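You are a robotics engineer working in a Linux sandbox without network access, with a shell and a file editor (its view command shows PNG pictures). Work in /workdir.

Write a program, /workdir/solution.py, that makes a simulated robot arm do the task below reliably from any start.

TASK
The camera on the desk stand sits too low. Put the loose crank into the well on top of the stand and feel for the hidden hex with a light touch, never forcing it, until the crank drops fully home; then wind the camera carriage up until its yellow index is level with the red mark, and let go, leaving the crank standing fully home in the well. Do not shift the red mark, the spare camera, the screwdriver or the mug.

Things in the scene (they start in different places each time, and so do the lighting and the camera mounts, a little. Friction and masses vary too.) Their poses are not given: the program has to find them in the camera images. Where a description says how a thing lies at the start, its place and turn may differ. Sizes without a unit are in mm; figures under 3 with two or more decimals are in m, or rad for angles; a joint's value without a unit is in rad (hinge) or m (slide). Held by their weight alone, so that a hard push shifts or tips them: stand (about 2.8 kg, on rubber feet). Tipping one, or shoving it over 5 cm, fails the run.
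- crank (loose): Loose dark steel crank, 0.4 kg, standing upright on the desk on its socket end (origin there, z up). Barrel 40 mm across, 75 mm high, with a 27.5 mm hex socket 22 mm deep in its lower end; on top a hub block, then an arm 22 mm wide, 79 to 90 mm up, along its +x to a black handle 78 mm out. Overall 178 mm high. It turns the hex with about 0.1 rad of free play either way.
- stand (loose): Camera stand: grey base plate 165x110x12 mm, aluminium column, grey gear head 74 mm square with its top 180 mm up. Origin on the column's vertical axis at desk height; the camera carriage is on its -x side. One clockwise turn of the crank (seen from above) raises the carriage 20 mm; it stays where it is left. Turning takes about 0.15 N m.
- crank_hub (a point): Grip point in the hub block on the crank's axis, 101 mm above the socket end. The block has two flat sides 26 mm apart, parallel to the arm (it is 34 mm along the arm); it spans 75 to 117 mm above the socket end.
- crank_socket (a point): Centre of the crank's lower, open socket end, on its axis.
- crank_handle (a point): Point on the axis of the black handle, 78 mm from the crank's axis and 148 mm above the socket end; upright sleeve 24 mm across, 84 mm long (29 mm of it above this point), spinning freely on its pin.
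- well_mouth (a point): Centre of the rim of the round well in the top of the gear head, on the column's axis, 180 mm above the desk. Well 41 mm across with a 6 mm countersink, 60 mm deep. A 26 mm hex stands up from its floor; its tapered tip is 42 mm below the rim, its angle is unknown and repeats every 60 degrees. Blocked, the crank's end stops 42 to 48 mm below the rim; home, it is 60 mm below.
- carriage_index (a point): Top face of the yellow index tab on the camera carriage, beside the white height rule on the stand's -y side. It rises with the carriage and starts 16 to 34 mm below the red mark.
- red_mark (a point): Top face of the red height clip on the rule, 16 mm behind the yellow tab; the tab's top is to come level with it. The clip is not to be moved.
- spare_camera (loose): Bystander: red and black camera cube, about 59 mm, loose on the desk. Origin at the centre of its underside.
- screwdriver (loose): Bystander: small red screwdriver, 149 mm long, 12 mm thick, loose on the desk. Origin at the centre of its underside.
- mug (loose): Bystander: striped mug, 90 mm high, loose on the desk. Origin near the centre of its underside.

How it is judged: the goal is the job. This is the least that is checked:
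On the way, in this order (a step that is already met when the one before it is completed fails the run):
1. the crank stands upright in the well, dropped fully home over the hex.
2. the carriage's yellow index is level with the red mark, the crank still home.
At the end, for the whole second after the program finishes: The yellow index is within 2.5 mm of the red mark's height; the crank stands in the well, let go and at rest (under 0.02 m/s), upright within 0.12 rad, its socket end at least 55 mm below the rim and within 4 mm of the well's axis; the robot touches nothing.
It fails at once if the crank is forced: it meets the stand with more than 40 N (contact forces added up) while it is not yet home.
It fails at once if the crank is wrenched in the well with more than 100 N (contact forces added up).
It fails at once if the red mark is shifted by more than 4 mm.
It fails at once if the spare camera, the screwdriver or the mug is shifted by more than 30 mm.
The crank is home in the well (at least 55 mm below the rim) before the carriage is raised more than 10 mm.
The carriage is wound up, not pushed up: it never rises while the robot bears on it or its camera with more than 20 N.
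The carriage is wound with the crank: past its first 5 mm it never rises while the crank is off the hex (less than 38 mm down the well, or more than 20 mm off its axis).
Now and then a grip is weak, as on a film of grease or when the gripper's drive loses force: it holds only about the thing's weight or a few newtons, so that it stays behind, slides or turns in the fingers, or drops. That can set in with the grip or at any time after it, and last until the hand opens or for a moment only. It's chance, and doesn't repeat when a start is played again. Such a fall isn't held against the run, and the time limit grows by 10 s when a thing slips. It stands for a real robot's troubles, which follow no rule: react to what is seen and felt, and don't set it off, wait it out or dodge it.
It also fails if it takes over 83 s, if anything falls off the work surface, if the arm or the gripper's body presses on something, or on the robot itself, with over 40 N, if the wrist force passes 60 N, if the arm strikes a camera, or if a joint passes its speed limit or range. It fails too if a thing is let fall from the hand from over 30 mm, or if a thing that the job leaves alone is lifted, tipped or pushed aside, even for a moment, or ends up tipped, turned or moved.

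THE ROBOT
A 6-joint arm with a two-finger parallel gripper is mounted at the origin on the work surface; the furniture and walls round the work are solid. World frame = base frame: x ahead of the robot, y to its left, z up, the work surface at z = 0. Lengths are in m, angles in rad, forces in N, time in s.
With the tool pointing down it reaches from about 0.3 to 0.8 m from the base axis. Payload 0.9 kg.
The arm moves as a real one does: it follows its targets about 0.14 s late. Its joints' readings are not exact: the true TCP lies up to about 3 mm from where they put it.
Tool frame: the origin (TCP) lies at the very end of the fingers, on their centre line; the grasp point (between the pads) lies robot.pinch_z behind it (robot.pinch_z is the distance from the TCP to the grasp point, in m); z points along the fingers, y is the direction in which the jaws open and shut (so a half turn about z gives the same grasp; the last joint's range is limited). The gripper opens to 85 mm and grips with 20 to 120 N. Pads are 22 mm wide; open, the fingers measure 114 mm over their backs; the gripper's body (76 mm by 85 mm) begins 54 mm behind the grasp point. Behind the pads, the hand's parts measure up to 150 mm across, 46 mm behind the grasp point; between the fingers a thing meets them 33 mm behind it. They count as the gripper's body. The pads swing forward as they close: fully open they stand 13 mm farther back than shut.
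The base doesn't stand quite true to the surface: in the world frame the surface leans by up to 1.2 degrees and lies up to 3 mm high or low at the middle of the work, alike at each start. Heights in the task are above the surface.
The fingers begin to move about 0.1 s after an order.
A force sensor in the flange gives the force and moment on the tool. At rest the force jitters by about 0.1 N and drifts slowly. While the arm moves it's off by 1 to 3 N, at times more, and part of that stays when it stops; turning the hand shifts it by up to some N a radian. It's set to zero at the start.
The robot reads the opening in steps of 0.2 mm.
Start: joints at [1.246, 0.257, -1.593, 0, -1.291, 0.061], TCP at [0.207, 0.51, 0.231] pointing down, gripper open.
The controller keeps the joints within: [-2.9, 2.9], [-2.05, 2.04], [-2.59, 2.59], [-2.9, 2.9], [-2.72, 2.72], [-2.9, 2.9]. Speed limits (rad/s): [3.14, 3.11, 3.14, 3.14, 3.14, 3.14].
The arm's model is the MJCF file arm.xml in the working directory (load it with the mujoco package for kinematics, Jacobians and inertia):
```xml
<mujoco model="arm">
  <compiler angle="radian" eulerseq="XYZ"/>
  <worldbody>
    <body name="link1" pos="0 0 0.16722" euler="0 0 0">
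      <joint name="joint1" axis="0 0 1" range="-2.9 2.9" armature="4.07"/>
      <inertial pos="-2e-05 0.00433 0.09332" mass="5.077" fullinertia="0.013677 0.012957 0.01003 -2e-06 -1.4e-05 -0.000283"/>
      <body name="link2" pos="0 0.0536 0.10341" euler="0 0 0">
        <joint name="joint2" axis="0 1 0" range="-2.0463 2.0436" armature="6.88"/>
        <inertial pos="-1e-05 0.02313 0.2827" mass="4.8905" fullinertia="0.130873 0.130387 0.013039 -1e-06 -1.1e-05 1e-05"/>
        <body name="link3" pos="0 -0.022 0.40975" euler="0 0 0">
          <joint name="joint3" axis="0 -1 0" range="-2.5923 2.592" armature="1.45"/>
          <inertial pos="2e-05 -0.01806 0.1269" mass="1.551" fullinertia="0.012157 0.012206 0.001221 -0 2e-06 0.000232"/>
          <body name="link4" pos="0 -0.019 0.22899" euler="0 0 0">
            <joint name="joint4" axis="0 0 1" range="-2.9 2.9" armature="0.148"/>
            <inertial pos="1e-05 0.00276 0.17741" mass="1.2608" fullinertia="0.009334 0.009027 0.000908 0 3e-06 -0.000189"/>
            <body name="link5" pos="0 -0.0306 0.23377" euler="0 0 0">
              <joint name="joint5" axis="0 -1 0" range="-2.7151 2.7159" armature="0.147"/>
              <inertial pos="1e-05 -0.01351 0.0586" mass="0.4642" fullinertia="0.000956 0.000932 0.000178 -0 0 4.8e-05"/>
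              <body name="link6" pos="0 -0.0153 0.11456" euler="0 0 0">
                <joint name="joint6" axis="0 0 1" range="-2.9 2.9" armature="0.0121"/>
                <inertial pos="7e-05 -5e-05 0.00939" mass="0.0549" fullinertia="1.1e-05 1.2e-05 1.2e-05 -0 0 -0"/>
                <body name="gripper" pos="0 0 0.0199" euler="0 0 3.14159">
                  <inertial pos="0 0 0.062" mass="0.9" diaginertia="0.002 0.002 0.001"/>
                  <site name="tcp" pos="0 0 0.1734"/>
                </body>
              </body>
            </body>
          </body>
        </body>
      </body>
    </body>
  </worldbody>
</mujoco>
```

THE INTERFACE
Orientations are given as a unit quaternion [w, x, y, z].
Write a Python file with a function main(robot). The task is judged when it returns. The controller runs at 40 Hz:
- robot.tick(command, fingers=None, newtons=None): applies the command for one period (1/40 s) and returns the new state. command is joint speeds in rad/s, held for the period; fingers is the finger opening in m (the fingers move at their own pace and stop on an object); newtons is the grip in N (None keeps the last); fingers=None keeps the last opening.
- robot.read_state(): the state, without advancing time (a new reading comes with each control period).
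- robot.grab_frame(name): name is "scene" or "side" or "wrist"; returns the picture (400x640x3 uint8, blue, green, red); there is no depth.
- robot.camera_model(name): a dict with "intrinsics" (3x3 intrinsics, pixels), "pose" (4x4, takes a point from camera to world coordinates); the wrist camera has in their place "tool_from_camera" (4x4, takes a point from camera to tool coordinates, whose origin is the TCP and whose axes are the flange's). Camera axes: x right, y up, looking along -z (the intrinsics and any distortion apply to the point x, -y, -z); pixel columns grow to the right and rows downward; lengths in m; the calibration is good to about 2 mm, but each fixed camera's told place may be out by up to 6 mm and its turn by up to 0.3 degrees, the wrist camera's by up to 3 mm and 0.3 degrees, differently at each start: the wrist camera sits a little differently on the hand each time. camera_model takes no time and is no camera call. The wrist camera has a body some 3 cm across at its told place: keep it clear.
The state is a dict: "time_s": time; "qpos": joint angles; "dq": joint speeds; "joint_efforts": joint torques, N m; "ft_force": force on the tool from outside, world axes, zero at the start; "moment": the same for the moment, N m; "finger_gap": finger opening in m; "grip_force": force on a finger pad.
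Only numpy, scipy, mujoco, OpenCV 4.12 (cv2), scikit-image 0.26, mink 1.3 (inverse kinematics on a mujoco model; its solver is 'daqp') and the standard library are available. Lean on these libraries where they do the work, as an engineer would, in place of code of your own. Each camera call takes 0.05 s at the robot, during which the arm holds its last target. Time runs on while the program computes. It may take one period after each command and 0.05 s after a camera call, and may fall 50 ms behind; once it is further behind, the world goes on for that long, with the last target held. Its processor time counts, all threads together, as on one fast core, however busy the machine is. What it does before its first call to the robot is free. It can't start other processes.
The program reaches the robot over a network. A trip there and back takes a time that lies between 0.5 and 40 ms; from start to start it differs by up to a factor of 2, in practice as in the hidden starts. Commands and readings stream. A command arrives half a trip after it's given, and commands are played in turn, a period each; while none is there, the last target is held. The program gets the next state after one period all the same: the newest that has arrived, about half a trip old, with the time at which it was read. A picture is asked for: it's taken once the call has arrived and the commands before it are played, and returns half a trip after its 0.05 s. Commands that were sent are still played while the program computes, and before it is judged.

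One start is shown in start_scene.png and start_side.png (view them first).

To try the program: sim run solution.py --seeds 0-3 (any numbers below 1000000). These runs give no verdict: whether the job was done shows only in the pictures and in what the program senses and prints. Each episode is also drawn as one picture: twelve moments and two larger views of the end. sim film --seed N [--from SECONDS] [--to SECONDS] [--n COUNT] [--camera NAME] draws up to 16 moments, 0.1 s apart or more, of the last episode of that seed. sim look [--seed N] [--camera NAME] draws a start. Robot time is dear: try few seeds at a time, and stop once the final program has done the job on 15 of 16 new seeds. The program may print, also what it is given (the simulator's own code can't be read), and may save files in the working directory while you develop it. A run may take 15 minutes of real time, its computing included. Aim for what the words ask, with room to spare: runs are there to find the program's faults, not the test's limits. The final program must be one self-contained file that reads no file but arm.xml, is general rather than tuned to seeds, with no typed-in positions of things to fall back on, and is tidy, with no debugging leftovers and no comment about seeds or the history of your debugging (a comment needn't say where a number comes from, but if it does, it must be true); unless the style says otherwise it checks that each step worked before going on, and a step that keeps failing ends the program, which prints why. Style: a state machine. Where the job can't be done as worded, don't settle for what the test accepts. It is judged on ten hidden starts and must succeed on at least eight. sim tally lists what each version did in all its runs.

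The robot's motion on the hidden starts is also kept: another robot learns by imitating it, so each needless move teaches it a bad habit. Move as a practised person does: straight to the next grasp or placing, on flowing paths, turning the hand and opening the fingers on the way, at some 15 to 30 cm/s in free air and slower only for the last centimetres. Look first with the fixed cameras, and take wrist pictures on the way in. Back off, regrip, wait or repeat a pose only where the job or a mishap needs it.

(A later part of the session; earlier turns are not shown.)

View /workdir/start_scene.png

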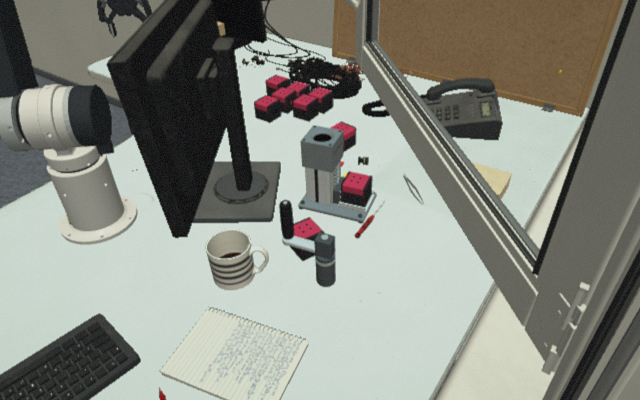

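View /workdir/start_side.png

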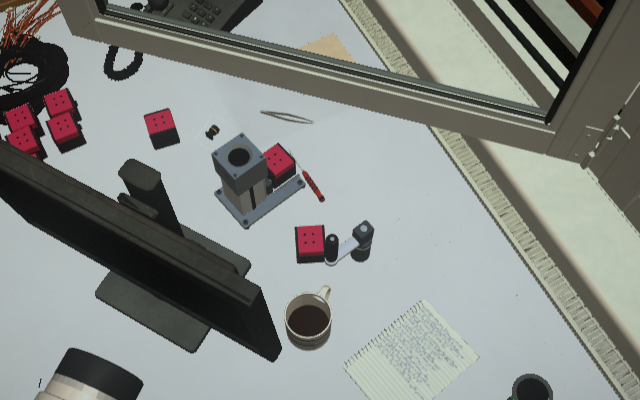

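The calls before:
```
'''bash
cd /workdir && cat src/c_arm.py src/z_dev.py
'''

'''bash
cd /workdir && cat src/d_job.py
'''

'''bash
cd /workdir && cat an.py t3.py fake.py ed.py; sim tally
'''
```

```text
# ---------------------------------------------------------------- the arm

BUMP = 18.0     # N: more than the force sensor's offset explains


class Arm:
    """Steers the hand and reads the arm's senses, all in the desk frame."""

    def __init__(self, robot, model):
        self.robot, self.model, self.data = robot, model, mujoco.MjData(model)
        self.from_base = np.linalg.inv(frame(*DESK_IN_BASE))
        self.tool_from_hand = frame(z=-robot.pinch_z) @ np.diag([1.0, -1, -1, 1])
        self.states = deque([robot.read_state()], maxlen=8)
        self.target = np.array(self.state["qpos"], float)
        self.opening, self.squeeze = None, None
        self.pose = pose_of(self.hand(self.target))
        wrist = robot.camera_model("wrist")
        self.intrinsics = wrist["intrinsics"]
        self.mount = np.linalg.inv(self.tool_from_hand) @ wrist["tool_from_camera"]
        self.felt = []
        self.offset, self.zero = np.zeros((2, 6)), np.zeros(6)

    @property
    def state(self):
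        return self.states[-1]

    @property
    def gap(self):
        return self.state["finger_gap"]

    def hand(self, joints):
        self.data.qpos[:] = joints + JOINT_TRIM
        mujoco.mj_kinematics(self.model, self.data)
        tool = np.eye(4)
        tool[:3, :3], tool[:3, 3] = self.data.site_xmat[0].reshape(3, 3), self.data.site_xpos[0]
        return self.from_base @ tool @ self.tool_from_hand

    def actual(self):
        """The hand's pose by the joint readings; `pose` is where it is aimed."""
        return pose_of(self.hand(self.state["qpos"]), self.pose[3])

    def solve(self, hand, joints, rounds=2):
        """Joint angles near `joints` that put the hand at a frame (Newton steps)."""
        joints, jacobian = np.array(joints), np.zeros((6, 6))
        to_base = self.from_base[:3, :3].T
        for _ in range(rounds):
            now = self.hand(joints)
            mujoco.mj_comPos(self.model, self.data)
            mujoco.mj_jac(self.model, self.data, jacobian[:3], jacobian[3:],
                          to_base @ (now[:3, 3] - self.from_base[:3, 3]), self.model.site_bodyid[0])
            turn = cv2.Rodrigues(hand[:3, :3] @ now[:3, :3].T)[0].ravel()
            step = np.linalg.solve(jacobian, np.r_[to_base @ (hand[:3, 3] - now[:3, 3]), to_base @ turn])
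            joints += step / max(1, np.abs(step).max() / 0.5)
        return joints

    def joints_for(self, pose):
        """Joint angles for a far-off pose of the hand, elbow up."""
        bearing = np.arctan2(pose[1], pose[0])
        return self.solve(frame(*pose), [bearing, 0.4, -1.5, 0, -1.2, bearing - pose[3]], 5)

    def step(self, pose):
        """Aim at a pose for one control period."""
        self.pose = np.array(pose, float)
        wanted = self.solve(frame(*pose), self.target)
        speeds = (np.clip(wanted, *(0.99 * self.model.jnt_range.T)) - self.target) / DT
        speeds /= max(1, np.abs(speeds).max() / 2.5)
        self.target = self.target + speeds * DT
        self.states.append(self.robot.tick(speeds, self.opening, self.squeeze))
        reading = np.array([self.state["ft_force"], self.state["moment"]]) @ self.from_base[:3, :3].T
        self.felt.append((self.hand(self.state["qpos"])[:2, 0], reading.ravel()))

    def dwell(self, seconds):
        for _ in range(round(seconds / DT)):
            self.step(self.pose)

    def glide(self, points, speed=0.28, leave=0.0, gentle=0.0):
        """Flow along the spline with these control poses; yields the path length still to go.

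        The last `gentle` metres are slower, ending at speed `leave`. `points` may be corrected on the way.
        """
        basis, remaining = schedule(points, speed, leave, gentle)
        eased = np.array([points, points])
        tick = 0
        while tick < len(basis) or np.abs(eased[1, -1] - points[-1]).max() > 5e-4:
            eased += 0.3 * (np.array([points, eased[0]]) - eased)
            index = min(tick, len(basis) - 1)
            self.step(basis[index] @ eased[1])
            yield remaining[index]
            tick += 1

    def move(self, *poses, **pace):
        """Glide through free air; stops short and returns False if the hand meets something."""
        before = self.reading(4)[:3]
        for _ in self.glide(np.array([self.pose, *poses]), **pace):
            if np.linalg.norm(self.reading(2)[:3] - before) > BUMP:
                self.step(self.actual())
                return False
        return True

    def close_to(self, opening, speed):
        for self.opening in np.r_[np.arange(self.gap, opening, -speed * DT)[1:], opening]:
            self.step(self.pose)

    def grip(self, width, newtons, speed=0.1):
        """Close on a thing about `width` wide; tells whether the fingers stopped on it."""
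        self.squeeze = newtons
        self.close_to(width - 0.002, speed)
        self.opening = 0.0
        for _ in range(30):
            self.step(self.pose)
            if np.ptp([s["finger_gap"] for s in self.states][-3:]) < 3e-4 and self.gap < width + 0.004:
                break
        return self.holds(width)

    def holds(self, width):
        return abs(self.gap - width) < 0.004

    def release(self, opening):
        """Open the fingers and wait until they are off the thing."""
        clear, self.opening = self.gap + 0.006, opening
        for _ in range(30):
            self.step(self.pose)
            if self.gap > min(clear, opening - 0.002):
                break

    def learn_offset(self):
        """Fit how the force sensor's offset shifts as the hand turns, from the free motion so far."""
        headings, readings = (np.array(column) - np.mean(column, axis=0) for column in zip(*self.felt))
        self.offset = np.linalg.solve(headings.T @ headings + 0.1 * np.eye(2), headings.T @ readings)

    def reading(self, ticks):
        return np.mean([reading - facing @ self.offset for facing, reading in self.felt[-ticks:]], axis=0)

    def tare(self, ticks=6):
        self.zero = self.reading(ticks)

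    def wrench(self, ticks=2):
        """Force on the hand, and moment about the flange, since the last tare."""
        return (self.reading(ticks) - self.zero).reshape(2, 3)

    def in_sight(self, point):
        """Whether the wrist camera would now show a point, ahead of the open fingers or between them."""
        u, v, w = carry(projection(self.intrinsics, self.hand(self.state["qpos"]) @ self.mount), point)
        return 60 < u / w < 580 and 40 < v / w < (300 if 310 < u / w < 400 else 220)

    def look(self, name="wrist"):
        asked = self.state["time_s"]
        image = self.robot.grab_frame(name)
        self.states.append(self.robot.read_state())
        if name != "wrist":
            camera = self.robot.camera_model(name)
            return View(image, camera["intrinsics"], self.from_base @ camera["pose"])
        # The picture dates from the start of the call; a delay under 10 ms is only the clock's graininess.
        taken = self.state["time_s"] - CAMERA_CALL
        known = {s["time_s"]: (s["qpos"], s["dq"]) for s in self.states}
        joints = CubicHermiteSpline(list(known), *zip(*known.values()))
        hand = self.hand(joints(taken if taken - asked > 0.01 else asked))
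        return View(image, self.intrinsics, hand @ self.mount, hand)


def schedule(points, speed, leave=0.0, gentle=0.0, accel=0.7):
    """For each control period of a move: the weights of its control poses, and the length to go."""
    degree = min(3, len(points) - 1)
    knots = np.r_[[0] * degree, np.linspace(0, 1, len(points) - degree + 1), [1] * degree]
    spline = BSpline(knots, np.eye(len(points)), degree)
    u = np.linspace(0, 1, 300)
    chords = np.diff(spline(u) @ points * [1, 1, 1, 0.14, 0.3, 0.3], axis=0)
    lengths = np.linalg.norm(chords, axis=1) + 1e-9
    s = np.r_[0, np.cumsum(lengths)]
    bend = np.linalg.norm(np.diff(chords / lengths[:, None], axis=0), axis=1) / lengths[1:]
    limit = np.r_[0, np.minimum(speed, np.sqrt(accel / (bend + 1e-9))), leave]
    if gentle:
        limit = np.minimum(limit, max(leave, 0.04) + 0.08 * (s[-1] - s) / gentle)
    v = np.sqrt(np.min(limit ** 2 + 2 * accel * np.abs(s[:, None] - s), axis=1))
    t = np.r_[0, np.cumsum(2 * lengths / (v[1:] + v[:-1]))]
    times = np.arange(-0.1, t[-1] + (0 if leave else 0.1), DT) + DT
    travelled = np.interp(times, t, s)
    padded = np.pad(np.r_[0, travelled], 8, "reflect", reflect_type="odd")
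    travelled = gaussian_filter1d(padded, 2)[9:-8].clip(0, s[-1])
    return spline(np.interp(travelled, s, u)), s[-1] - travelled


def ramp(distance, speed, accel):
    """How far along a straight move of `distance` (which may be negative) each control period gets."""
    line = np.outer((0, abs(distance)), np.eye(6)[0])
    return distance * schedule(line, speed, accel=accel)[0][:, 1]


# ---------------------------------------------------------------- clearances

def distance_to_boxes(points, owner, boxes):
    """Signed distance from each point to the nearest of the (low, high) boxes in a frame."""
    local, (low, high) = carry(np.linalg.inv(frame(*owner)), points)[:, None], np.swapaxes(boxes, 0, 1)
    outside = np.maximum(low - local, local - high)
    return (np.linalg.norm(outside.clip(0), axis=2) + outside.max(axis=2).clip(None, 0)).min(axis=1)


MONITOR = [((0, 0, 0), (0.028, MONITOR_WIDTH, 0.4585)),            # screen
           ((0, 0.03, 0), (0.070, MONITOR_WIDTH - 0.03, 0.42)),   # its back
           ((0.088, 0.24, 0), (0.130, 0.315, 0.388))]             # post
RAIL = [((0, -0.6, 0.16), (0.08, 0.5, 0.25))]
STAND = [((-0.037, -0.037, 0), (0.037, 0.037, RIM)), ((-0.11, -0.053, 0), (0, 0.035, 0.10))]
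UPPER_ARM_EDGES = [(0.046, y, z) for y in (-0.01, 0.05) for z in np.arange(0.18, 0.38, 0.004)]
FOREARM_AXIS = [(0, -0.019, z) for z in np.arange(0.06, 0.47, 0.01)]


def clearance(arm, pose, opening, stand):
    """The least room between the robot, its hand at `pose`, and the furniture and the stand."""
    arm.hand(arm.joints_for(pose))

    def on_link(name, points):
        link = arm.data.body(name)
        return carry(arm.from_base, np.asarray(points) @ link.xmat.reshape(3, 3).T + link.xpos)

    finger = [(0.008, opening / 2 + 0.005, -0.010, 0.008), (0.008, opening / 2 + 0.022, 0.030, 0.011),
              (0.008, 0.058, 0.076, 0.011)]
    balls = np.array([(0, 0, 0.097, 0.043), (0, 0, 0.16, 0.04), (0, 0, 0.29, 0.06), (*arm.mount[:3, 3], 0.018)]
                     + [(i * x, j * y, z, r) for x, y, z, r in finger for i in (-1, 1) for j in (-1, 1)])
    points = np.r_[carry(frame(*pose), balls[:, :3]), on_link("link2", UPPER_ARM_EDGES),
                   on_link("link3", FOREARM_AXIS)]
    sizes = np.r_[balls[:, 3], np.zeros(len(UPPER_ARM_EDGES)), np.full(len(FOREARM_AXIS), 0.045)]
    return min((distance_to_boxes(points, owner, boxes) - sizes).min()
               for owner, boxes in ((MONITOR_CORNER, MONITOR), (SASH_RAIL, RAIL), (stand, STAND)))


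def room_to_sash(point):
    return -carry(np.linalg.inv(frame(*SASH_RAIL)), point[:3])[0]


# hand: pose of the hand; held: the crank's frame in the hand once gripped; opening: fingers on the way in
Grasp = namedtuple("Grasp", "hand held opening")


def hub_grasp(crank, yaw, lean):
    """The grip on the hub's flats with the hand turned to `yaw` and leaning by `lean`.

    Lean along the crank's arm stays in the grip. Lean across it rocks the crank onto the edge of
    its socket as the jaws close.
    """
    pitch, roll = carry(frame(yaw=-crank[3]), [*lean, 0])[:2]
    edge = np.sign(roll) * BARREL_RADIUS
    rocked = frame(*crank) @ frame(y=edge, lean_y=roll) @ frame(y=-edge)
    hand = rocked @ frame(0, 0, HUB_GRIP, yaw - crank[3], pitch)
    return Grasp(pose_of(hand, yaw), np.linalg.inv(hand) @ rocked, HUB_WIDTH + 0.024 + 2 * HUB_TOP * abs(roll))


def plan_grasp(arm, crank, yaw, stand, least_tilt=0.0):
    """The most upright grip on the hub at this yaw that has room to spare; None if there is no room."""
    best = (-np.inf, None)
    for tilt in np.arange(least_tilt, 0.23, 0.02):
        for way in np.arange(0, 2 * np.pi, np.pi / 4) if tilt else [0]:
            grasp = hub_grasp(crank, yaw, tilt * heading(way + np.arctan2(crank[1], crank[0])))
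            room = clearance(arm, grasp.hand, grasp.opening, stand)
            best = max(best, (room, grasp), key=lambda option: option[0])
        if best[0] > 0.008:
            break
    return best[1] if best[0] > 0.002 else None




import pickle as _pk, time as _time
class _Rec:
    def __init__(s, r): s.r=r; s.pinch_z=r.pinch_z; s.log=[]; s.pics=[]; s.job=None; s.t=_time.process_time(); s.tag=''
    def read_state(s): return s.r.read_state()
    def camera_model(s,n): return s.r.camera_model(n)
    def grab_frame(s,n):
        im=s.r.grab_frame(n); s.t=_time.process_time(); s.pics.append(dict(tag=s.tag,name=n,im=im,s=s.r.read_state())); return im
    def tick(s,c,f=None,n=None):
        cpu=_time.process_time()-s.t; st=s.r.tick(c,f,n); a=s.job.arm
        s.log.append(dict(tag=s.tag,s=st,pose=a.pose.copy(),steered=s.job.held if s.tag in('CARRY','INSERT','SEAT','ALIGN','TURN_BACK') else np.eye(4),zero=a.zero,off=a.offset,cpu=cpu,f=f,c=c)); s.t=_time.process_time(); return st
def main(robot):
    np.set_printoptions(precision=4,suppress=True,linewidth=200)
    r=_Rec(robot); job=Job(Arm(r,mujoco.MjModel.from_xml_path("arm.xml"))); r.job=job; arm=job.arm
    for st in State:
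        if hasattr(job,st.name.lower()):
            def w(f=getattr(job,st.name.lower()),n=st.name): r.tag=n; return f()
            setattr(job,st.name.lower(),w)
    look=arm.look
    def look2(name='wrist'):
        v=look(name); r.pics[-1].update(hand=v.hand,steered=job.held,plan=job.plan and job.plan.held,crank=None if job.crank is None else job.crank.copy()); return v
    arm.look=look2
    key=int(abs(robot.camera_model('scene')['pose'][0][3])*1e6); print('KEY',key)
    try:
        job.run(); print('END',arm.state['time_s'],job.shortfall)
        if not job.seated: raise Abort('x')
        if AUDIT:
            r.tag='AUDIT'; arm.look('scene'); arm.look('side'); arm.look()
            v=job.viewpoint(0.075,-0.135,0.245); far=job.viewpoint(0.09,-0.16,0.35); v2=job.viewpoint(0.075,-0.15,0.16)
            arm.move(np.r_[arm.pose[:2],.36,arm.pose[3:]],far,job.viewpoint(.085,-.17,.27),job.viewpoint(.085,-.155,.24)); arm.dwell(.2)
            w=arm.look(); s=measure_stand(w,job.stand); print('AUDIT',s,job.stand,measure_shortfall(w,job.stand if s is None else s))
    except Abort as e: print('Stopped:',e); arm.look(); arm.look('scene'); arm.look('side')
    finally:
        _pk.dump(dict(log=r.log,pics=r.pics,mount=arm.mount,cm={n:robot.camera_model(n) for n in ('scene','side','wrist')},job={k:v for k,v in vars(job).items() if isinstance(v,(np.ndarray,float))},desk=DESK_IN_BASE),open('data/r_%d.pkl'%key,'wb'))
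```

```text
# ---------------------------------------------------------------- the job

class State(Enum):
    SURVEY = auto()         # find the stand and the crank with the fixed cameras
    APPROACH = auto()       # fly past the height rule, reading it, and down to the crank
    GRASP = auto()          # close on the hub
    CARRY = auto()          # lift the crank and bring it over the well
    INSERT = auto()         # lower it until it touches the hex
    SEAT = auto()           # turn it under its own weight until it drops home
    TAKE_HANDLE = auto()
    WIND = auto()
    CHECK_HEIGHT = auto()
    LET_GO = auto()
    DONE = auto()
    # Where the window sash bars the handle's way round, the crank is worked like a ratchet.
    STROKE = auto()
    TURN_BACK = auto()
    # After mishaps.
    INSPECT = auto()        # read the rule standing still
    FIND = auto()           # look for the crank on the desk again
    REACH = auto()          # go down to it again
    ALIGN = auto()          # square a slipped crank up with the well
    SET_DOWN = auto()       # put back a crank that won't stay still in the fingers
    FIND_IN_WELL = auto()
    TAKE_HUB = auto()       # get the fingers round a crank that stands in the well


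TRIES = 4
WORK_YAW = SASH_RAIL[3]     # hand broadside to the sash and the monitor's post: its slimmest between them
WRIST_TURN = 2.7            # how far the hand may be turned either way from the arm's bearing
HUB_SQUEEZE, HANDLE_SQUEEZE = 60, 20
LOOSE = HUB_WIDTH + 0.002   # fingers this far apart turn the hub but leave it free to drop
LOOSE_LAG = 0.15            # the hub then trails the hand by this angle
HEX_TORQUE = 0.09           # more than rubbing takes, less than winding does
LEVEL = 0.0012              # the index counts as level within this


class Job:
    def __init__(self, arm):
        self.arm = arm
        self.setbacks = Counter()
        self.stand = self.crank = None      # poses, as last known
        self.plan = None                    # the Grasp meant for the crank on the desk
        self.ruled_out = []                 # places where the wrist camera found no crank
        self.held = None                    # the crank's frame in the hand
        self.aim = None                     # the pose at which the held crank is aimed
        self.shortfall = None               # of the index below the mark, before winding
        self.to_go = None                   # what is left of it
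        self.unwound = None                 # a picture of the carriage before winding
        self.seated = False

    def run(self):
        state = State.SURVEY
        try:
            while state is not State.DONE:
                print(f"{self.arm.state['time_s']:5.1f} s  {state.name}")
                state = getattr(self, state.name.lower())()
        except Abort as reason:
            print(f"Stopped: {reason}.")
            if self.seated:
                self.withdraw()
        else:
            print("Done: the index is level with the mark and the crank stands home in the well.")

    def retry(self, trouble, state):
        """Go on to `state` after a setback, unless that setback keeps coming."""
        self.setbacks[trouble] += 1
        if self.setbacks[trouble] >= TRIES:
            raise Abort(f"{trouble}, {TRIES} times")
        print(f"         {trouble}")
        return state

    # ------------------------------------------------------------ where things are

    @property
    def flip(self):
        """The held crank's yaw less the hand's."""
        return 0.0 if self.held[0, 0] > 0 else np.pi

    @property
    def cramped(self):
        return room_to_sash(self.stand) < SWEEP + 0.014

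    def hand_for(self, crank):
        return pose_of(frame(*crank) @ np.linalg.inv(self.held), crank[3] - self.flip)

    def held_pose(self):
        hand = self.arm.actual()
        return pose_of(frame(*hand) @ self.held, hand[3] + self.flip)

    def depth(self):
        """How far the held crank's socket end is below the rim."""
        return self.stand[2] + RIM - self.held_pose()[2]

    def in_well(self, depth, yaw):
        return np.r_[self.stand[:2], self.stand[2] + RIM - depth, yaw, 0, 0]

    def free_sector(self):
        """First and last yaw of the held crank in the longest clockwise stroke that misses the sash."""
        barred = np.arccos(min(1, (room_to_sash(self.stand) - 0.008) / SWEEP)) + 0.1
        middle = np.arctan2(self.stand[1], self.stand[0]) + self.flip
        sectors = [(min(sash - barred - LOOSE_LAG, middle + WRIST_TURN),
                    max(sash - 2 * np.pi + barred, middle - WRIST_TURN))
                   for sash in SASH_RAIL[3] + 2 * np.pi * np.arange(2)]
        return max(sectors, key=lambda sector: sector[0] - sector[1])

    def entry(self, height):
        """The crank's pose this high over the well, turned to leave room for the search."""
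        return self.in_well(-height, self.free_sector()[0] if self.cramped else WORK_YAW + 0.6 + self.flip)

    def viewpoint(self, x, y, z):
        """A pose in the stand's frame, with the wrist camera beside the rule and clear of the sash."""
        pose = np.r_[carry(frame(*self.stand), (x, y, z)), wrap(self.stand[3] - np.pi + 0.3), 0, 0]
        pose[:2] -= heading(SASH_RAIL[3]) * max(0, 0.075 - room_to_sash(pose))
        return pose

    def overhead(self, pose):
        """The pose lifted clear of the stand, and of a crank standing in it."""
        return raised(pose, max(0, 0.35 - pose[2]))

    # ------------------------------------------------------------ to the crank

    def survey(self):
        arm = self.arm
        views = [arm.look("scene"), arm.look("side")]
        arm.mount = calibrate_mount(arm.robot.grab_frame("wrist"), arm.intrinsics, arm.mount, arm.robot.pinch_z)
        self.stand, self.crank = spot_stand(views), spot_crank(views)
        if self.stand is None or self.crank is None:
            return self.retry("the fixed cameras don't show both the stand and the crank", State.SURVEY)
        self.choose_grasp()
        return State.APPROACH

    def choose_grasp(self):
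        """Of the two ways round, prefer the shorter turn, or the longer stroke if the stand is cramped."""
        bearing = np.arctan2(self.crank[1], self.crank[0])
        yaws = [bearing + wrap(self.crank[3] + flip - bearing) for flip in (np.pi, 0)]
        if not self.cramped:
            yaws.sort(key=lambda yaw: abs(yaw - WORK_YAW))
        self.adopt_grasp(plan_grasp(self.arm, self.crank, yaw, self.stand)
                         for yaw in yaws if abs(yaw - bearing) < WRIST_TURN)

    def adopt_grasp(self, plans):
        self.plan = next((plan for plan in plans if plan is not None), None)
        if self.plan is None:
            raise Abort("the crank stands where the hand has no room to grip it")

    def way_down(self):
        axis = np.r_[frame(*self.plan.hand)[:3, 2], 0, 0, 0]
        return [self.plan.hand + back * axis for back in (0.17, 0.14, 0.06, 0)]

    def read_stand(self):
        """One wrist picture's pose of the stand and shortfall of the index; either may be None."""
        view = self.arm.look()
        stand = measure_stand(view, self.stand)
        if stand is None:
            return None, None
        self.stand = stand
        oblique = carry(np.linalg.inv(frame(*stand)), view.eye)[1] < -0.10
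        shortfall = measure_shortfall(view, stand) if oblique else None
        return stand, shortfall if shortfall is not None and 0.010 < shortfall < 0.040 else None

    def approach(self):
        arm = self.arm
        round_monitor = np.r_[carry(frame(*MONITOR_CORNER), (0.04, MONITOR_WIDTH + 0.17, 0.25)), 0.4, 0, 0]
        past_rule = [self.viewpoint(0.085, -0.21, 0.245), self.viewpoint(0.075, -0.12, 0.245),
                     self.viewpoint(0.04, -0.01, 0.26)]
        points = np.array([arm.pose, round_monitor, *past_rule, *self.way_down()])
        path, shots, readings = arm.glide(points, gentle=0.03), [-0.165, -0.125, -0.045], []
        for remaining in path:
            eye = carry(np.linalg.inv(frame(*self.stand)) @ frame(*arm.actual()), arm.mount[:3, 3])
            if eye[1] > shots[len(readings)] and eye[0] < 0.15:
                readings.append(self.read_stand())
            if len(readings) == len(shots) or remaining < 0.2:
                break
        arm.learn_offset()
        stands, shortfalls = ([r[i] for r in readings if r[i] is not None] for i in range(2))
        if not shortfalls or np.ptp(shortfalls) > 0.002:
            return self.retry("no clear reading of the rule", State.INSPECT)
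        self.stand = np.median(stands, axis=0)
        self.shortfall = self.to_go = np.mean(shortfalls)
        return self.descend(path, points)

    def descend(self, path, points):
        """Follow the path down to the hub, correcting its end by wrist pictures on the way."""
        arm, shots, seen = self.arm, [0.21, 0.12], False
        arm.tare()
        for remaining in path:
            if shots and remaining < shots[0] and arm.in_sight(carry(frame(*self.crank), HUB_CAP.centre)):
                shots = [shot for shot in shots[1:] if shot < remaining - 0.02]
                crank = measure_crank(arm.look(), self.crank, 0.022)
                if crank is not None:
                    self.crank, seen = crank, True
                    yaw = self.plan.hand[3] + wrap(2 * (crank[3] - self.plan.hand[3])) / 2
                    tilt = max(0, round(np.linalg.norm(self.plan.hand[4:]), 2) - 0.02)
                    self.adopt_grasp([plan_grasp(arm, crank, yaw, self.stand, tilt)])
                    points[-4:] = self.way_down()
            if remaining < 0.07 and not seen:
                self.ruled_out.append(self.crank)
                return self.retry("the crank isn't where it was thought to be", State.FIND)
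            if remaining < 0.11 and seen:
                arm.opening = self.plan.opening
            if np.linalg.norm(arm.wrench()[0]) > BUMP:
                return self.retry("the hand met something on its way to the crank", State.FIND)
        return State.GRASP

    def grasp(self):
        if not self.arm.grip(HUB_WIDTH, HUB_SQUEEZE, speed=0.08):
            self.arm.release(self.plan.opening)
            return self.retry("the fingers didn't close on the hub", State.REACH)
        self.held = self.plan.held
        return State.CARRY

    # ------------------------------------------------------------ into the well

    def track_grip(self):
        """Update `held` from a wrist picture; how far the socket has strayed, or None if out of hand."""
        held = measure_held(self.arm.look(), self.plan.held)
        if held is None or carry(held, (0, 0, HUB_GRIP))[2] < -0.020:
            return None
        strayed, self.held = np.linalg.norm(held[:3, 3] - self.held[:3, 3]), held
        return strayed

    def carry(self):
        arm = self.arm

        def way_in():
            return [self.hand_for(self.entry(height)) for height in (0.050, 0.030, 0.006)]

        start = arm.pose
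        points = np.array([start, raised(start, 0.07), raised(start, 0.225) * [1, 1, 1, 1, 0.5, 0.5], *way_in()])
        lifted = arrived = False
        for remaining in arm.glide(points, leave=0.03, gentle=0.02):
            if not arm.holds(HUB_WIDTH):
                return self.lose_crank()
            if not lifted and arm.actual()[2] > start[2] + 0.012:
                lifted = True
                if self.track_grip() is None or self.held_pose()[2] < 0.008:
                    return self.retry("the crank slid in the fingers as it was lifted", State.SET_DOWN)
                points[-3:] = way_in()
            elif not arrived and remaining < 0.04:
                arrived = True
                strayed = self.track_grip()
                if strayed is None or strayed > 0.005:
                    return self.retry("the crank slipped on the way", State.ALIGN)
                if strayed > 0.001:
                    points[-3:] = way_in()
        self.aim = pose_of(frame(*arm.pose) @ self.held, arm.pose[3] + self.flip)
        arm.tare()
        return State.INSERT

    def comply(self, sink, turn=0.0):
        """Move the held crank for one period, giving way to the well; returns the upward force."""
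        force, moment = self.arm.wrench()
        sideways = np.array([-moment[1], moment[0]]) / 0.26      # the moment tells it better than the force
        drift = 0.0012 * (sideways - sideways.clip(-1, 1))
        if sink > 0:
            sink *= np.clip(1 - force[2] / 7, -0.5, 1)
        self.aim = self.aim + DT * np.r_[drift, -sink, turn, 0, 0]
        self.arm.step(self.hand_for(self.aim))
        return force[2]

    def insert(self):
        pressed = 0
        while pressed < 50:
            depth = self.depth()
            push = self.comply(np.interp(depth, [-0.015, -0.008, 0.006, 0.011, 0.027, 0.038],
                                         [0.060, 0.030, 0.030, 0.050, 0.050, 0.010]))
            if not self.arm.holds(HUB_WIDTH):
                return self.lose_crank()
            if depth > BLOCKED_DEPTH + 0.002 or (depth > 0.038 and push > 2):
                return State.SEAT
            pressed += 50 if push > 20 else push > 2
        self.arm.step(self.arm.actual())
        return self.retry("the crank caught on its way down the well", State.ALIGN)

    def seat(self):
        arm = self.arm
        arm.opening = LOOSE
        self.aim[2] = self.held_pose()[2]
        arm.step(self.hand_for(self.aim))
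        if self.unwound is None:
            self.unwound = arm.look("scene")
        arm.dwell(0.1)
        arm.tare(3)
        way = (-1, 1)[self.setbacks["the crank didn't drop home"] % 2]
        slid = max(0, -carry(self.held, (0, 0, HUB_GRIP))[2])
        start = self.aim.copy()
        for tick in range(1, 80):
            self.aim = start + [0, 0, -min(slid, 0.001 * tick), way * 0.8 * DT * (tick - 2 + 2 * 0.6 ** tick), 0, 0]
            arm.step(self.hand_for(self.aim))
            if -way * arm.wrench()[1][2] > HEX_TORQUE and tick > 4:
                break
        self.aim[3] = self.held_pose()[3] + way * 0.02
        arm.step(self.hand_for(self.aim))
        self.held = self.held @ frame(z=slid)
        self.aim[2] += slid
        self.crank = self.in_well(HOME_DEPTH, self.aim[3] - way * LOOSE_LAG)
        lift = measure_lift(arm.look(), self.crank, HUB_CAP)
        if lift is None:
            return self.retry("the hub isn't between the fingers", State.FIND_IN_WELL)
        if lift > 0.006:
            return self.retry("the crank didn't drop home", State.SEAT)
        self.seated = True
        if abs(self.to_go) < LEVEL / 2:
            return State.CHECK_HEIGHT
        return State.STROKE if self.cramped else State.TAKE_HANDLE

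    # ------------------------------------------------------------ winding

    def take_handle(self):
        """From the hub the open fingers rise and slide along the arm; from overhead they come down."""
        arm = self.arm
        arm.release(0.048)
        handle = np.r_[carry(frame(*self.crank), (THROW, 0, HANDLE_GRIP)), arm.pose[3], 0, 0]
        low = arm.pose[2] < handle[2]
        corner = np.r_[arm.pose[:2], handle[2] + 0.006, handle[3:]] if low else raised(handle, 0.11)
        if not arm.move(corner, *[raised(handle, 0.05)] * (not low), handle, speed=0.2):
            return self.retry("the hand met something on its way to the handle", State.FIND_IN_WELL)
        arm.tare(3)
        if not arm.grip(HANDLE_WIDTH, HANDLE_SQUEEZE):
            return self.retry("the fingers didn't close on the handle", State.FIND_IN_WELL)
        return State.WIND

    def winding_angle(self):
        """The counter-clockwise turn that levels the index; going back has the play to cross first."""
        return -self.to_go / RISE_PER_RAD + (2 * HEX_PLAY if self.to_go < 0 else 0)

    def wind(self):
        """Lead the handle round, giving way to loads that don't turn it."""
        arm, start = self.arm, self.crank[3]
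        centre, slack = arm.pose - np.r_[THROW * heading(start), 0, 0, 0, 0], 0
        give, limit = np.zeros(3), np.array([0.008, 0.008, 0.0025])
        for travel in ramp(THROW * self.winding_angle(), 0.16, 0.4):
            self.crank[3] = start + travel / THROW
            outward = heading(self.crank[3])
            force, moment = arm.wrench()
            load = np.array([force[:2] @ outward, force[2] + 2])
            outwards, upwards = 0.0007 * DT * (load - load.clip(-4, 4))
            give = np.clip(give + np.r_[outwards * outward, upwards], -limit, limit)
            arm.step(centre + np.r_[THROW * outward + give[:2], give[2], 0, 0, 0])
            slack = slack + 1 if abs(travel) > 0.02 and np.linalg.norm(moment[:2]) < 0.15 else 0
            if slack > 12 or not arm.holds(HANDLE_WIDTH):
                return self.retry("the handle slipped out of the fingers", State.FIND_IN_WELL)
            if np.linalg.norm(force[:2]) > 14 or abs(force[2]) > 22:
                arm.step(arm.actual())
                return self.retry("the handle binds", State.FIND_IN_WELL)
        arm.dwell(0.15)
        return State.CHECK_HEIGHT

    def stroke(self):
        """Wind by the hub, fingers loose, as far as is needed or as there is room."""
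        first, last = self.free_sector()
        start, wanted = self.aim[3], self.winding_angle() + (2 * LOOSE_LAG if self.to_go < 0 else 0)
        turn = np.clip(wanted, min(0, last - start), max(0, first - start))
        for travel in ramp(THROW * turn, 0.14, 0.4):
            self.aim[3] = start + travel / THROW
            self.arm.step(self.hand_for(self.aim))
            if np.linalg.norm(self.arm.wrench()[0]) > BUMP:
                raise Abort("the crank binds")
        self.arm.dwell(0.15)
        self.crank[3] = self.aim[3] - np.sign(turn) * LOOSE_LAG
        if turn - wanted < 0.1:
            return State.CHECK_HEIGHT
        self.to_go += turn * RISE_PER_RAD
        return State.TURN_BACK

    def turn_back(self):
        """Lift the crank just off the hex and turn it back for another stroke."""
        arm = self.arm
        self.aim[3] = self.crank[3] + HEX_PLAY
        arm.move(self.hand_for(self.aim))
        if not arm.grip(HUB_WIDTH, HUB_SQUEEZE):
            return self.retry("the fingers didn't close on the hub", State.FIND_IN_WELL)
        self.aim[2] = self.crank[2]
        self.held = np.linalg.inv(frame(*arm.pose)) @ frame(*self.aim)
        self.seated = False
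        for step in np.diff(ramp(0.025, 0.06, 0.4), prepend=0):
            self.comply(-step / DT)
        lift = measure_lift(arm.look(), self.held_pose() - [0, 0, 0.016, 0, 0, 0], HUB_CAP)
        if lift is None or lift < 0.011:
            return self.retry("the crank stayed on the hex", State.FIND_IN_WELL)
        for step in np.diff(ramp(THROW * (self.free_sector()[0] - self.aim[3]), 0.14, 0.4), prepend=0):
            self.comply(0, step / THROW / DT)
        arm.tare()
        return State.INSERT

    def update_to_go(self):
        rise = measure_rise(self.unwound, self.arm.look("scene"), self.stand)
        if rise is None:
            raise Abort("the carriage can't be seen, so its height is unchecked")
        self.to_go = self.shortfall - rise

    def check_height(self):
        self.update_to_go()
        print(f"         index {1000 * self.to_go:+.1f} mm short of the mark")
        if abs(self.to_go) < LEVEL:
            return State.LET_GO
        at_handle = self.arm.pose[2] > self.crank[2] + HANDLE_GRIP - 0.01
        again = State.STROKE if self.cramped else State.WIND if at_handle else State.TAKE_HANDLE
        return self.retry("the index isn't level with the mark", again)

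    def withdraw(self):
        self.arm.release(0.048)
        self.arm.move(raised(self.arm.pose, 0.055), speed=0.2)

    def let_go(self):
        at_hub = np.linalg.norm(self.arm.pose[:2] - self.stand[:2]) < THROW / 2
        self.withdraw()
        lift = measure_lift(self.arm.look(), self.crank, HUB_CAP if at_hub else HANDLE_CAP)
        if lift is None or lift > 0.008:
            self.seated = lift is None
            return self.retry("the crank isn't seen standing home", State.FIND_IN_WELL)
        return State.DONE

    # ------------------------------------------------------------ after mishaps

    def inspect(self):
        arm = self.arm
        view = self.viewpoint(0.075 - 0.015 * self.setbacks["no clear reading of the rule"], -0.115, 0.245)
        arm.move(raised(arm.pose, 0.02), view)
        arm.dwell(0.2)
        self.shortfall = self.to_go = self.read_stand()[1]
        if self.shortfall is None:
            return self.retry("no clear reading of the rule", State.INSPECT)
        return State.REACH

    def lose_crank(self):
        """The crank has left the fingers: look for it where it must have come down."""
        self.arm.opening = 0.085
        if np.linalg.norm(self.held_pose()[:2] - self.stand[:2]) < 0.02:
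            return self.retry("the crank slipped into the well", State.FIND_IN_WELL)
        near = np.linalg.norm(self.arm.actual()[:3] - self.plan.hand[:3]) < 0.09
        return self.retry("the crank slipped from the fingers", State.REACH if near else State.FIND)

    def find(self):
        arm = self.arm
        arm.opening = 0.085
        arm.move(self.overhead(arm.pose), self.overhead(self.viewpoint(0.075, -0.12, 0)))
        self.crank = spot_crank([arm.look("scene"), arm.look("side")], self.ruled_out)
        if self.crank is None:
            return self.retry("no crank is seen standing on the desk", State.FIND_IN_WELL)
        self.choose_grasp()
        return State.REACH

    def reach(self):
        arm = self.arm
        arm.opening = 0.085
        points = np.array([arm.pose, raised(arm.pose, max(0, 0.26 - arm.pose[2])), *self.way_down()])
        return self.descend(arm.glide(points, gentle=0.03), points)

    def align(self):
        arm = self.arm
        for _ in range(3):
            if not arm.holds(HUB_WIDTH):
                return self.lose_crank()
            strayed = self.track_grip()
            if strayed is None:
                break
            self.aim = self.entry(0.022)
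            if self.depth() > 0.038:
                self.aim = self.in_well(self.depth(), self.held_pose()[3])
                return State.SEAT
            if strayed < 0.0015 and np.allclose(self.hand_for(self.aim), arm.pose, atol=0.015):
                arm.move(self.hand_for(self.aim))
                arm.tare(4)
                return State.INSERT
            if self.depth() > 0:
                arm.move(raised(arm.pose, self.depth() + 0.015), speed=0.06)
            arm.move(self.hand_for(self.aim), speed=0.15)
            arm.dwell(0.1)
        if self.depth() > 0:
            return self.retry("the crank has slipped in the well", State.FIND_IN_WELL)
        return self.retry("the crank won't stay still in the fingers", State.SET_DOWN)

    def set_down(self):
        """Put the crank back where it stood, righting it there if it has swung, and open the hand."""
        arm, place = self.arm, self.plan.hand
        if np.linalg.norm(arm.pose[:2] - place[:2]) > 0.02:
            top = arm.pose[2] + 0.03 - place[2]
            arm.move(raised(arm.pose, 0.03), raised(place, top), raised(place, 0.12), raised(place, 0.035))
        arm.dwell(0.15)
        arm.tare(3)
        while arm.pose[2] > place[2] - 0.004 and arm.wrench()[0][2] < 3 and arm.holds(HUB_WIDTH):
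            arm.step(raised(arm.pose, -0.025 * DT))
        for rigid in (False, True):
            if self.track_grip() is None:
                break
            crank = self.held_pose()
            swing = heading(crank[3]) * (crank[4:] @ heading(crank[3]))
            if np.linalg.norm(swing) < 0.04:
                self.crank = np.r_[crank[:2], 0, self.crank[3], 0, 0]
                break
            upright = self.hand_for(np.r_[crank[:2], crank[2] - BARREL_RADIUS * np.linalg.norm(swing), crank[3],
                                          crank[4:] - swing])
            if rigid and clearance(arm, upright, arm.gap, self.stand) < 0.002:
                raise Abort("the crank has swung in the fingers and there is no room to right it")
            arm.move(upright if rigid else np.r_[upright[:3], arm.pose[3:]], speed=0.08)
            self.crank = np.r_[crank[:2], 0, self.crank[3], 0, 0]
        arm.release(0.085)
        self.choose_grasp()
        return State.REACH

    def find_in_well(self):
        arm = self.arm
        arm.release(0.06)
        above = np.r_[self.stand[:2] - 0.05 * heading(WORK_YAW), 0.39, WORK_YAW, 0, 0]
        arm.move(self.overhead(arm.pose), above)
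        arm.dwell(0.1)
        yaw = measure_turn(arm.look(), self.stand)
        if yaw is None:
            raise Abort("the crank stands neither in the well nor on the desk; it may have fallen over")
        self.crank = self.in_well(HOME_DEPTH, yaw)
        if self.unwound is not None:
            self.update_to_go()
        if self.seated and abs(self.to_go) < LEVEL:
            return State.DONE
        return State.TAKE_HANDLE if self.seated and not self.cramped else State.TAKE_HUB

    def take_hub(self):
        arm = self.arm
        flip = np.pi if self.cramped or abs(wrap(self.crank[3] - WORK_YAW - 0.4)) > np.pi / 2 else 0.0
        self.held = frame(z=-HUB_GRIP, yaw=flip)
        self.aim = self.in_well(BLOCKED_DEPTH, WORK_YAW + wrap(self.crank[3] - flip - WORK_YAW) + flip)
        hand = self.hand_for(self.aim)
        if not arm.move(raised(hand, 0.15), raised(hand, 0.08), hand, gentle=0.02):
            return self.retry("the hand met something on its way to the hub", State.FIND_IN_WELL)
        arm.close_to(LOOSE, 0.1)
        return State.SEAT


def main(robot):
    model = mujoco.MjModel.from_xml_path("arm.xml")
    Job(Arm(robot, model)).run()
```

```text
from solution import *
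import pickle,sys,kin
np.set_printoptions(precision=2,suppress=True,linewidth=200)
def load(k):
    d=pickle.load(open(f'data/r{k}.pkl','rb'));DK=np.linalg.inv(frame(*d['desk']));TH=frame(z=-.0187)@np.diag([1.,-1,-1,1])
    for l in d['log']:
        H=DK@kin.fk(l['s']['qpos']+JOINT_TRIM)@TH;l['act']=pose_of(H@l['steered'],l['pose'][3]);l['t']=l['s']['time_s']
        F=DK[:3,:3]@np.c_[l['s']['ft_force'],l['s']['moment']];l['w']=(F-H[:3,:3]@l['off']-l['zero']).T.ravel() if l['off'].shape==(3,2) else F.T.ravel()-H[:2,0]@l['off']-l['zero']
    return d
def plot(d,t0,t1,out='m.png'):
    L=[l for l in d['log'] if t0<=l['t']<=t1];t=np.array([l['t'] for l in L]);W=np.array([l['w'] for l in L]);A=np.array([l['act'] for l in L]);P=np.array([l['pose'] for l in L])
    rows=[('F',W[:,:3]),('M',W[:,3:]),('z mm',np.c_[A[:,2],P[:,2]]*1e3),('z err',(P-A)[:,2:3]*1e3),('yaw',A[:,3:4]),('gap,grip',np.array([[l['s']['finger_gap']*1e3,l['s']['grip_force']] for l in L]))]
    im=np.full((200*len(rows),1600,3),255,np.uint8);X=60+(t-t[0])/(t[-1]-t[0])*1520
    for i,(n,Y) in enumerate(rows):
        lo,hi=Y.min(),Y.max()+1e-6;f=lambda y:200*i+190-(y-lo)/(hi-lo)*175
        for y in np.linspace(lo,hi,5): cv2.line(im,(60,int(f(y))),(1580,int(f(y))),(225,)*3);cv2.putText(im,'%.2f'%y,(0,int(f(y))+4),0,.4,(0,0,0))
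        if lo<0<hi: cv2.line(im,(60,int(f(0))),(1580,int(f(0))),(120,)*3)
        for c,y in zip([(0,0,255),(0,160,0),(255,0,0)],Y.T): cv2.polylines(im,[np.c_[X,f(y)].astype(np.int32)],False,c,1,cv2.LINE_AA)
        cv2.putText(im,n,(70,200*i+25),0,.6,(0,0,0))
    for j in range(len(L)):
        if j==0 or L[j]['tag']!=L[j-1]['tag']: cv2.line(im,(int(X[j]),0),(int(X[j]),1200),(180,0,180));cv2.putText(im,L[j]['tag'],(int(X[j])+3,12),0,.45,(180,0,180))
    for s in range(int(t[0])+1,int(t[-1])+1): cv2.putText(im,str(s),(int(np.interp(s,t,X)),1198),0,.45,(0,0,0))
    cv2.imwrite(out,im)
def pics(d,out='m2.png',sel=None):
    I=[]
    for p in d['pics'][3:]:
        if sel and p['tag'] not in sel: continue
        im=(255*(p['im']/255.)**.75).astype(np.uint8);cv2.putText(im,'%s %.1f'%(p['tag'],p['s']['time_s']),(5,20),0,.7,(0,255,0),2);I.append(im)
    while len(I)%3:I.append(I[0]*0)
    cv2.imwrite(out,np.vstack([np.hstack(I[i:i+3]) for i in range(0,len(I),3)]))
if __name__=='__main__':
    d=load(sys.argv[1]);plot(d,float(sys.argv[2]),float(sys.argv[3]));pics(d,sel=sys.argv[4:]);print('cpu',sorted(round(l['cpu'],3) for l in d['log'])[-8:],np.median([l['cpu'] for l in d['log']]))
def loads(d,tags=('INSERT','SEAT','WIND')):
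    st=d['job']['stand'];DK=np.linalg.inv(frame(*d['desk']));out=[]
    for l in d['log']:
        if l['tag'] not in tags: continue
        T=DK@kin.fk(l['s']['qpos']);fl=T[:3,3]-.1734*T[:3,2];F=l['w'][:3];M=l['w'][3:]
        dep=.06 if l['tag']=='WIND' else max(st[2]+.18-l['act'][2],.012)
        c=np.r_[st[:2],st[2]+.18-(dep+.007)/2];Mw=M+np.cross(fl-c,F)
        out.append((l['tag'],l['t'],F,Mw,max(2*np.linalg.norm(Mw[:2])/max(dep-.007,.03),np.linalg.norm(F[:2]))+abs(F[2]-4)+2*abs(Mw[2])/.026,l))
    return out
def view(d,i):
    p=d['pics'][i];DK=np.linalg.inv(frame(*DESK_IN_BASE));m=d['cm'][p['name']]
    if p['name']=='wrist':
        S={l['t']:l['s'] for l in d['log']};S.update({p['s']['time_s']:p['s'] for p in d['pics']});ts=[t for t in sorted(S) if abs(t-p['s']['time_s'])<.2];sp=CubicHermiteSpline(ts,[S[t]['qpos'] for t in ts],[S[t]['dq'] for t in ts])
        p['hand']=DK@kin.fk(sp(p['s']['time_s']-.05)+JOINT_TRIM)@frame(z=-.0187)@np.diag([1.,-1,-1,1])
    return View(p['im'],m['intrinsics'],p['hand']@d['mount'],p['hand']) if p['name']=='wrist' else View(p['im'],m['intrinsics'],DK@m['pose'])
from an import *
import solution as S,time
f=S.fit_circles;last=[0]
def g(*a): r=f(*a);last[0]=r[1];return r
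S.fit_circles=g
for k in sys.argv[1:]:
  d=load(k)
  for i in (3,4,5): v=view(d,i);t=time.process_time();s=measure_stand(v,d['job']['stand']*[1,1,0,1,0,0]);print(k,s if s is None else s[:4]*1e3,last[0],'%.3f'%(time.process_time()-t),s is None or np.round((measure_shortfall(v,s) or 0)*1e3,2))
  for i,p in enumerate(d['pics']):
    if p['tag']=='CARRY' and p['name']=='wrist':
      v=view(d,i);t=time.process_time();h=measure_held(v,p['steered']);t=time.process_time()-t
      e=h if h is None else np.linalg.inv(p['steered'])@h
      print('      held',round(p['steered'][0,0]),h if h is None else (carry(e,[(0,0,0),(0,0,.117)])*1e3-[[0,0,0],[0,0,117]]).ravel().round(1),h is None or round(e[0,2]*1e3),last[0],'%.3f'%t)
import solution as S, numpy as np, pickle, mujoco, io, contextlib, sys
from solution import *
np.set_printoptions(precision=3,suppress=True,linewidth=200)
M=mujoco.MjModel.from_xml_path('arm.xml')
def run(k,stand=None,crank=None,verbose=False):
    d=pickle.load(open(f'data/s{k}.pkl','rb'))
    class R:
        pinch_z=.0187
        def __init__(s): s.q=d['s']['qpos'].copy();s.c=s.q.copy();s.t=0;s.g=.085;s.log=[];s.F=np.zeros(3);s.dq=np.zeros(6);s.tag=''
        def read_state(s):return dict(time_s=s.t,qpos=s.q.copy(),dq=s.dq,ft_force=s.F,moment=np.zeros(3),finger_gap=s.g,grip_force=20.)
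        def camera_model(s,n):return d[n][1]
        def grab_frame(s,n):s.t+=.05;return d[n][0]
        def tick(s,c,f=None,n=None):
            s.c=s.c+c*DT;s.dq=(s.c-s.q)*.25/DT;s.q=s.q+s.dq*DT;s.t+=DT
            if f is not None:s.g=max(.025,s.g+np.clip(f-s.g,-.003,.003))
            z=(a.hand(s.c)@a.steered)[2,3];s.F=np.array([0,0,max(0,.12-z)*8000 if s.tag in('SEAT','INSERT') else 0.])
            s.log.append((s.tag,s.q.copy(),s.g,c,a.steered));return s.read_state()
    r=R();a=Arm(r,M);j=Job(a)
    sv=(S.spot_stand,S.spot_crank)
    if stand is not None: S.spot_stand=lambda *v:stand.copy();S.spot_crank=lambda *v:crank.copy()
    S.measure_stand=lambda v,g:g;S.measure_shortfall=lambda v,g:.03
    def mc(v,g,*x):
        p=v.project(carry(frame(*g),[HUB_CAP.centre,HANDLE_CAP.centre]));seen.append(p.ravel().round());return g
    seen=[];S.measure_crank=mc
    if hasattr(S,'measure_held'): S.measure_held=lambda v,h,*x:h
    for st in State:
        if hasattr(j,st.name.lower()):
            def w(f=getattr(j,st.name.lower()),n=st.name): r.tag=n; return f()
            setattr(j,st.name.lower(),w)
    err=''
    with contextlib.redirect_stdout(sys.stdout if verbose else io.StringIO()):
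        try:j.run()
        except Abort as e:err=str(e)
    S.spot_stand,S.spot_crank=sv
    out={};cr=9
    for tag,q,g,c,st in r.log[::2]:
        H=a.hand(q);a.joints_for=lambda p:q
        out[tag]=min(out.get(tag,9),clearance(a,pose_of(H),g,j.stand))
        if tag=='CARRY':
            P=carry(H@st,[(.02*np.cos(t),.02*np.sin(t),z) for t in range(7) for z in (0,.04,.07)]+[(x,y,z) for x in (.03,.06,.09) for y in (-.011,.011) for z in (.079,.13,.178)])
            ex=[(j.stand,STAND)] if np.linalg.norm((H@st)[:2,3]-j.stand[:2])>.004 else []
            cr=min(cr,*[distance_to_boxes(P,o,b).min() for o,b in [(MONITOR_CORNER,MONITOR),(SASH_RAIL,RAIL)]+ex])
    Q=np.array([l[1] for l in r.log]);C=np.array([l[3] for l in r.log])
    print(k,err,'t=%.1f'%r.t,{t[:5]:int(v*1e3) for t,v in out.items()},'crank',int(cr*1e3),'q6',Q[:,5].min().round(2),Q[:,5].max().round(2),'v',np.abs(C).max().round(2),*seen)
    return r,a,j
if __name__=='__main__':
    for k in range(24): run(k)
def sub(p,*prs):
    s=open(p).read()
    for a,b in zip(prs[::2],prs[1::2]):
        assert a in s,a
        s=s.replace(a,b)
    open(p,'w').write(s)
version 1, probe0.py: 4 runs, on seeds 0-3; peak wrist force 0 N, highest fall 0 mm, largest shift of a thing to be left alone 0 mm
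version 2, probe1.py: 1 runs, on seeds 2; peak wrist force 1 N, highest fall 0 mm, largest shift of a thing to be left alone 0 mm
version 3, probe2.py: 1 runs, on seeds 0; peak wrist force 1 N, highest fall 0 mm, largest shift of a thing to be left alone 0 mm
version 4, probe2.py: 1 runs, on seeds 0; peak wrist force 1 N, highest fall 0 mm, largest shift of a thing to be left alone 0 mm
version 5, probe3.py: 1 runs, on seeds 0; peak wrist force 18 N, highest fall 0 mm, largest shift of a thing to be left alone 0 mm
version 6, probe0.py: 20 runs, on seeds 4-23; peak wrist force 0 N, highest fall 0 mm, largest shift of a thing to be left alone 0 mm
version 7, dev.py: 1 runs, on seeds 3; peak wrist force 10 N, highest fall 1 mm, largest shift of a thing to be left alone 0 mm
version 8, dev.py: 4 runs, on seeds 4-7; peak wrist force 14 N, highest fall 6 mm, largest shift of a thing to be left alone 0 mm
version 9, dev.py: 4 runs, on seeds 0,2,11-12; peak wrist force 24 N, highest fall 9 mm, largest shift of a thing to be left alone 0 mm
The program as it stands hasn't run.
```

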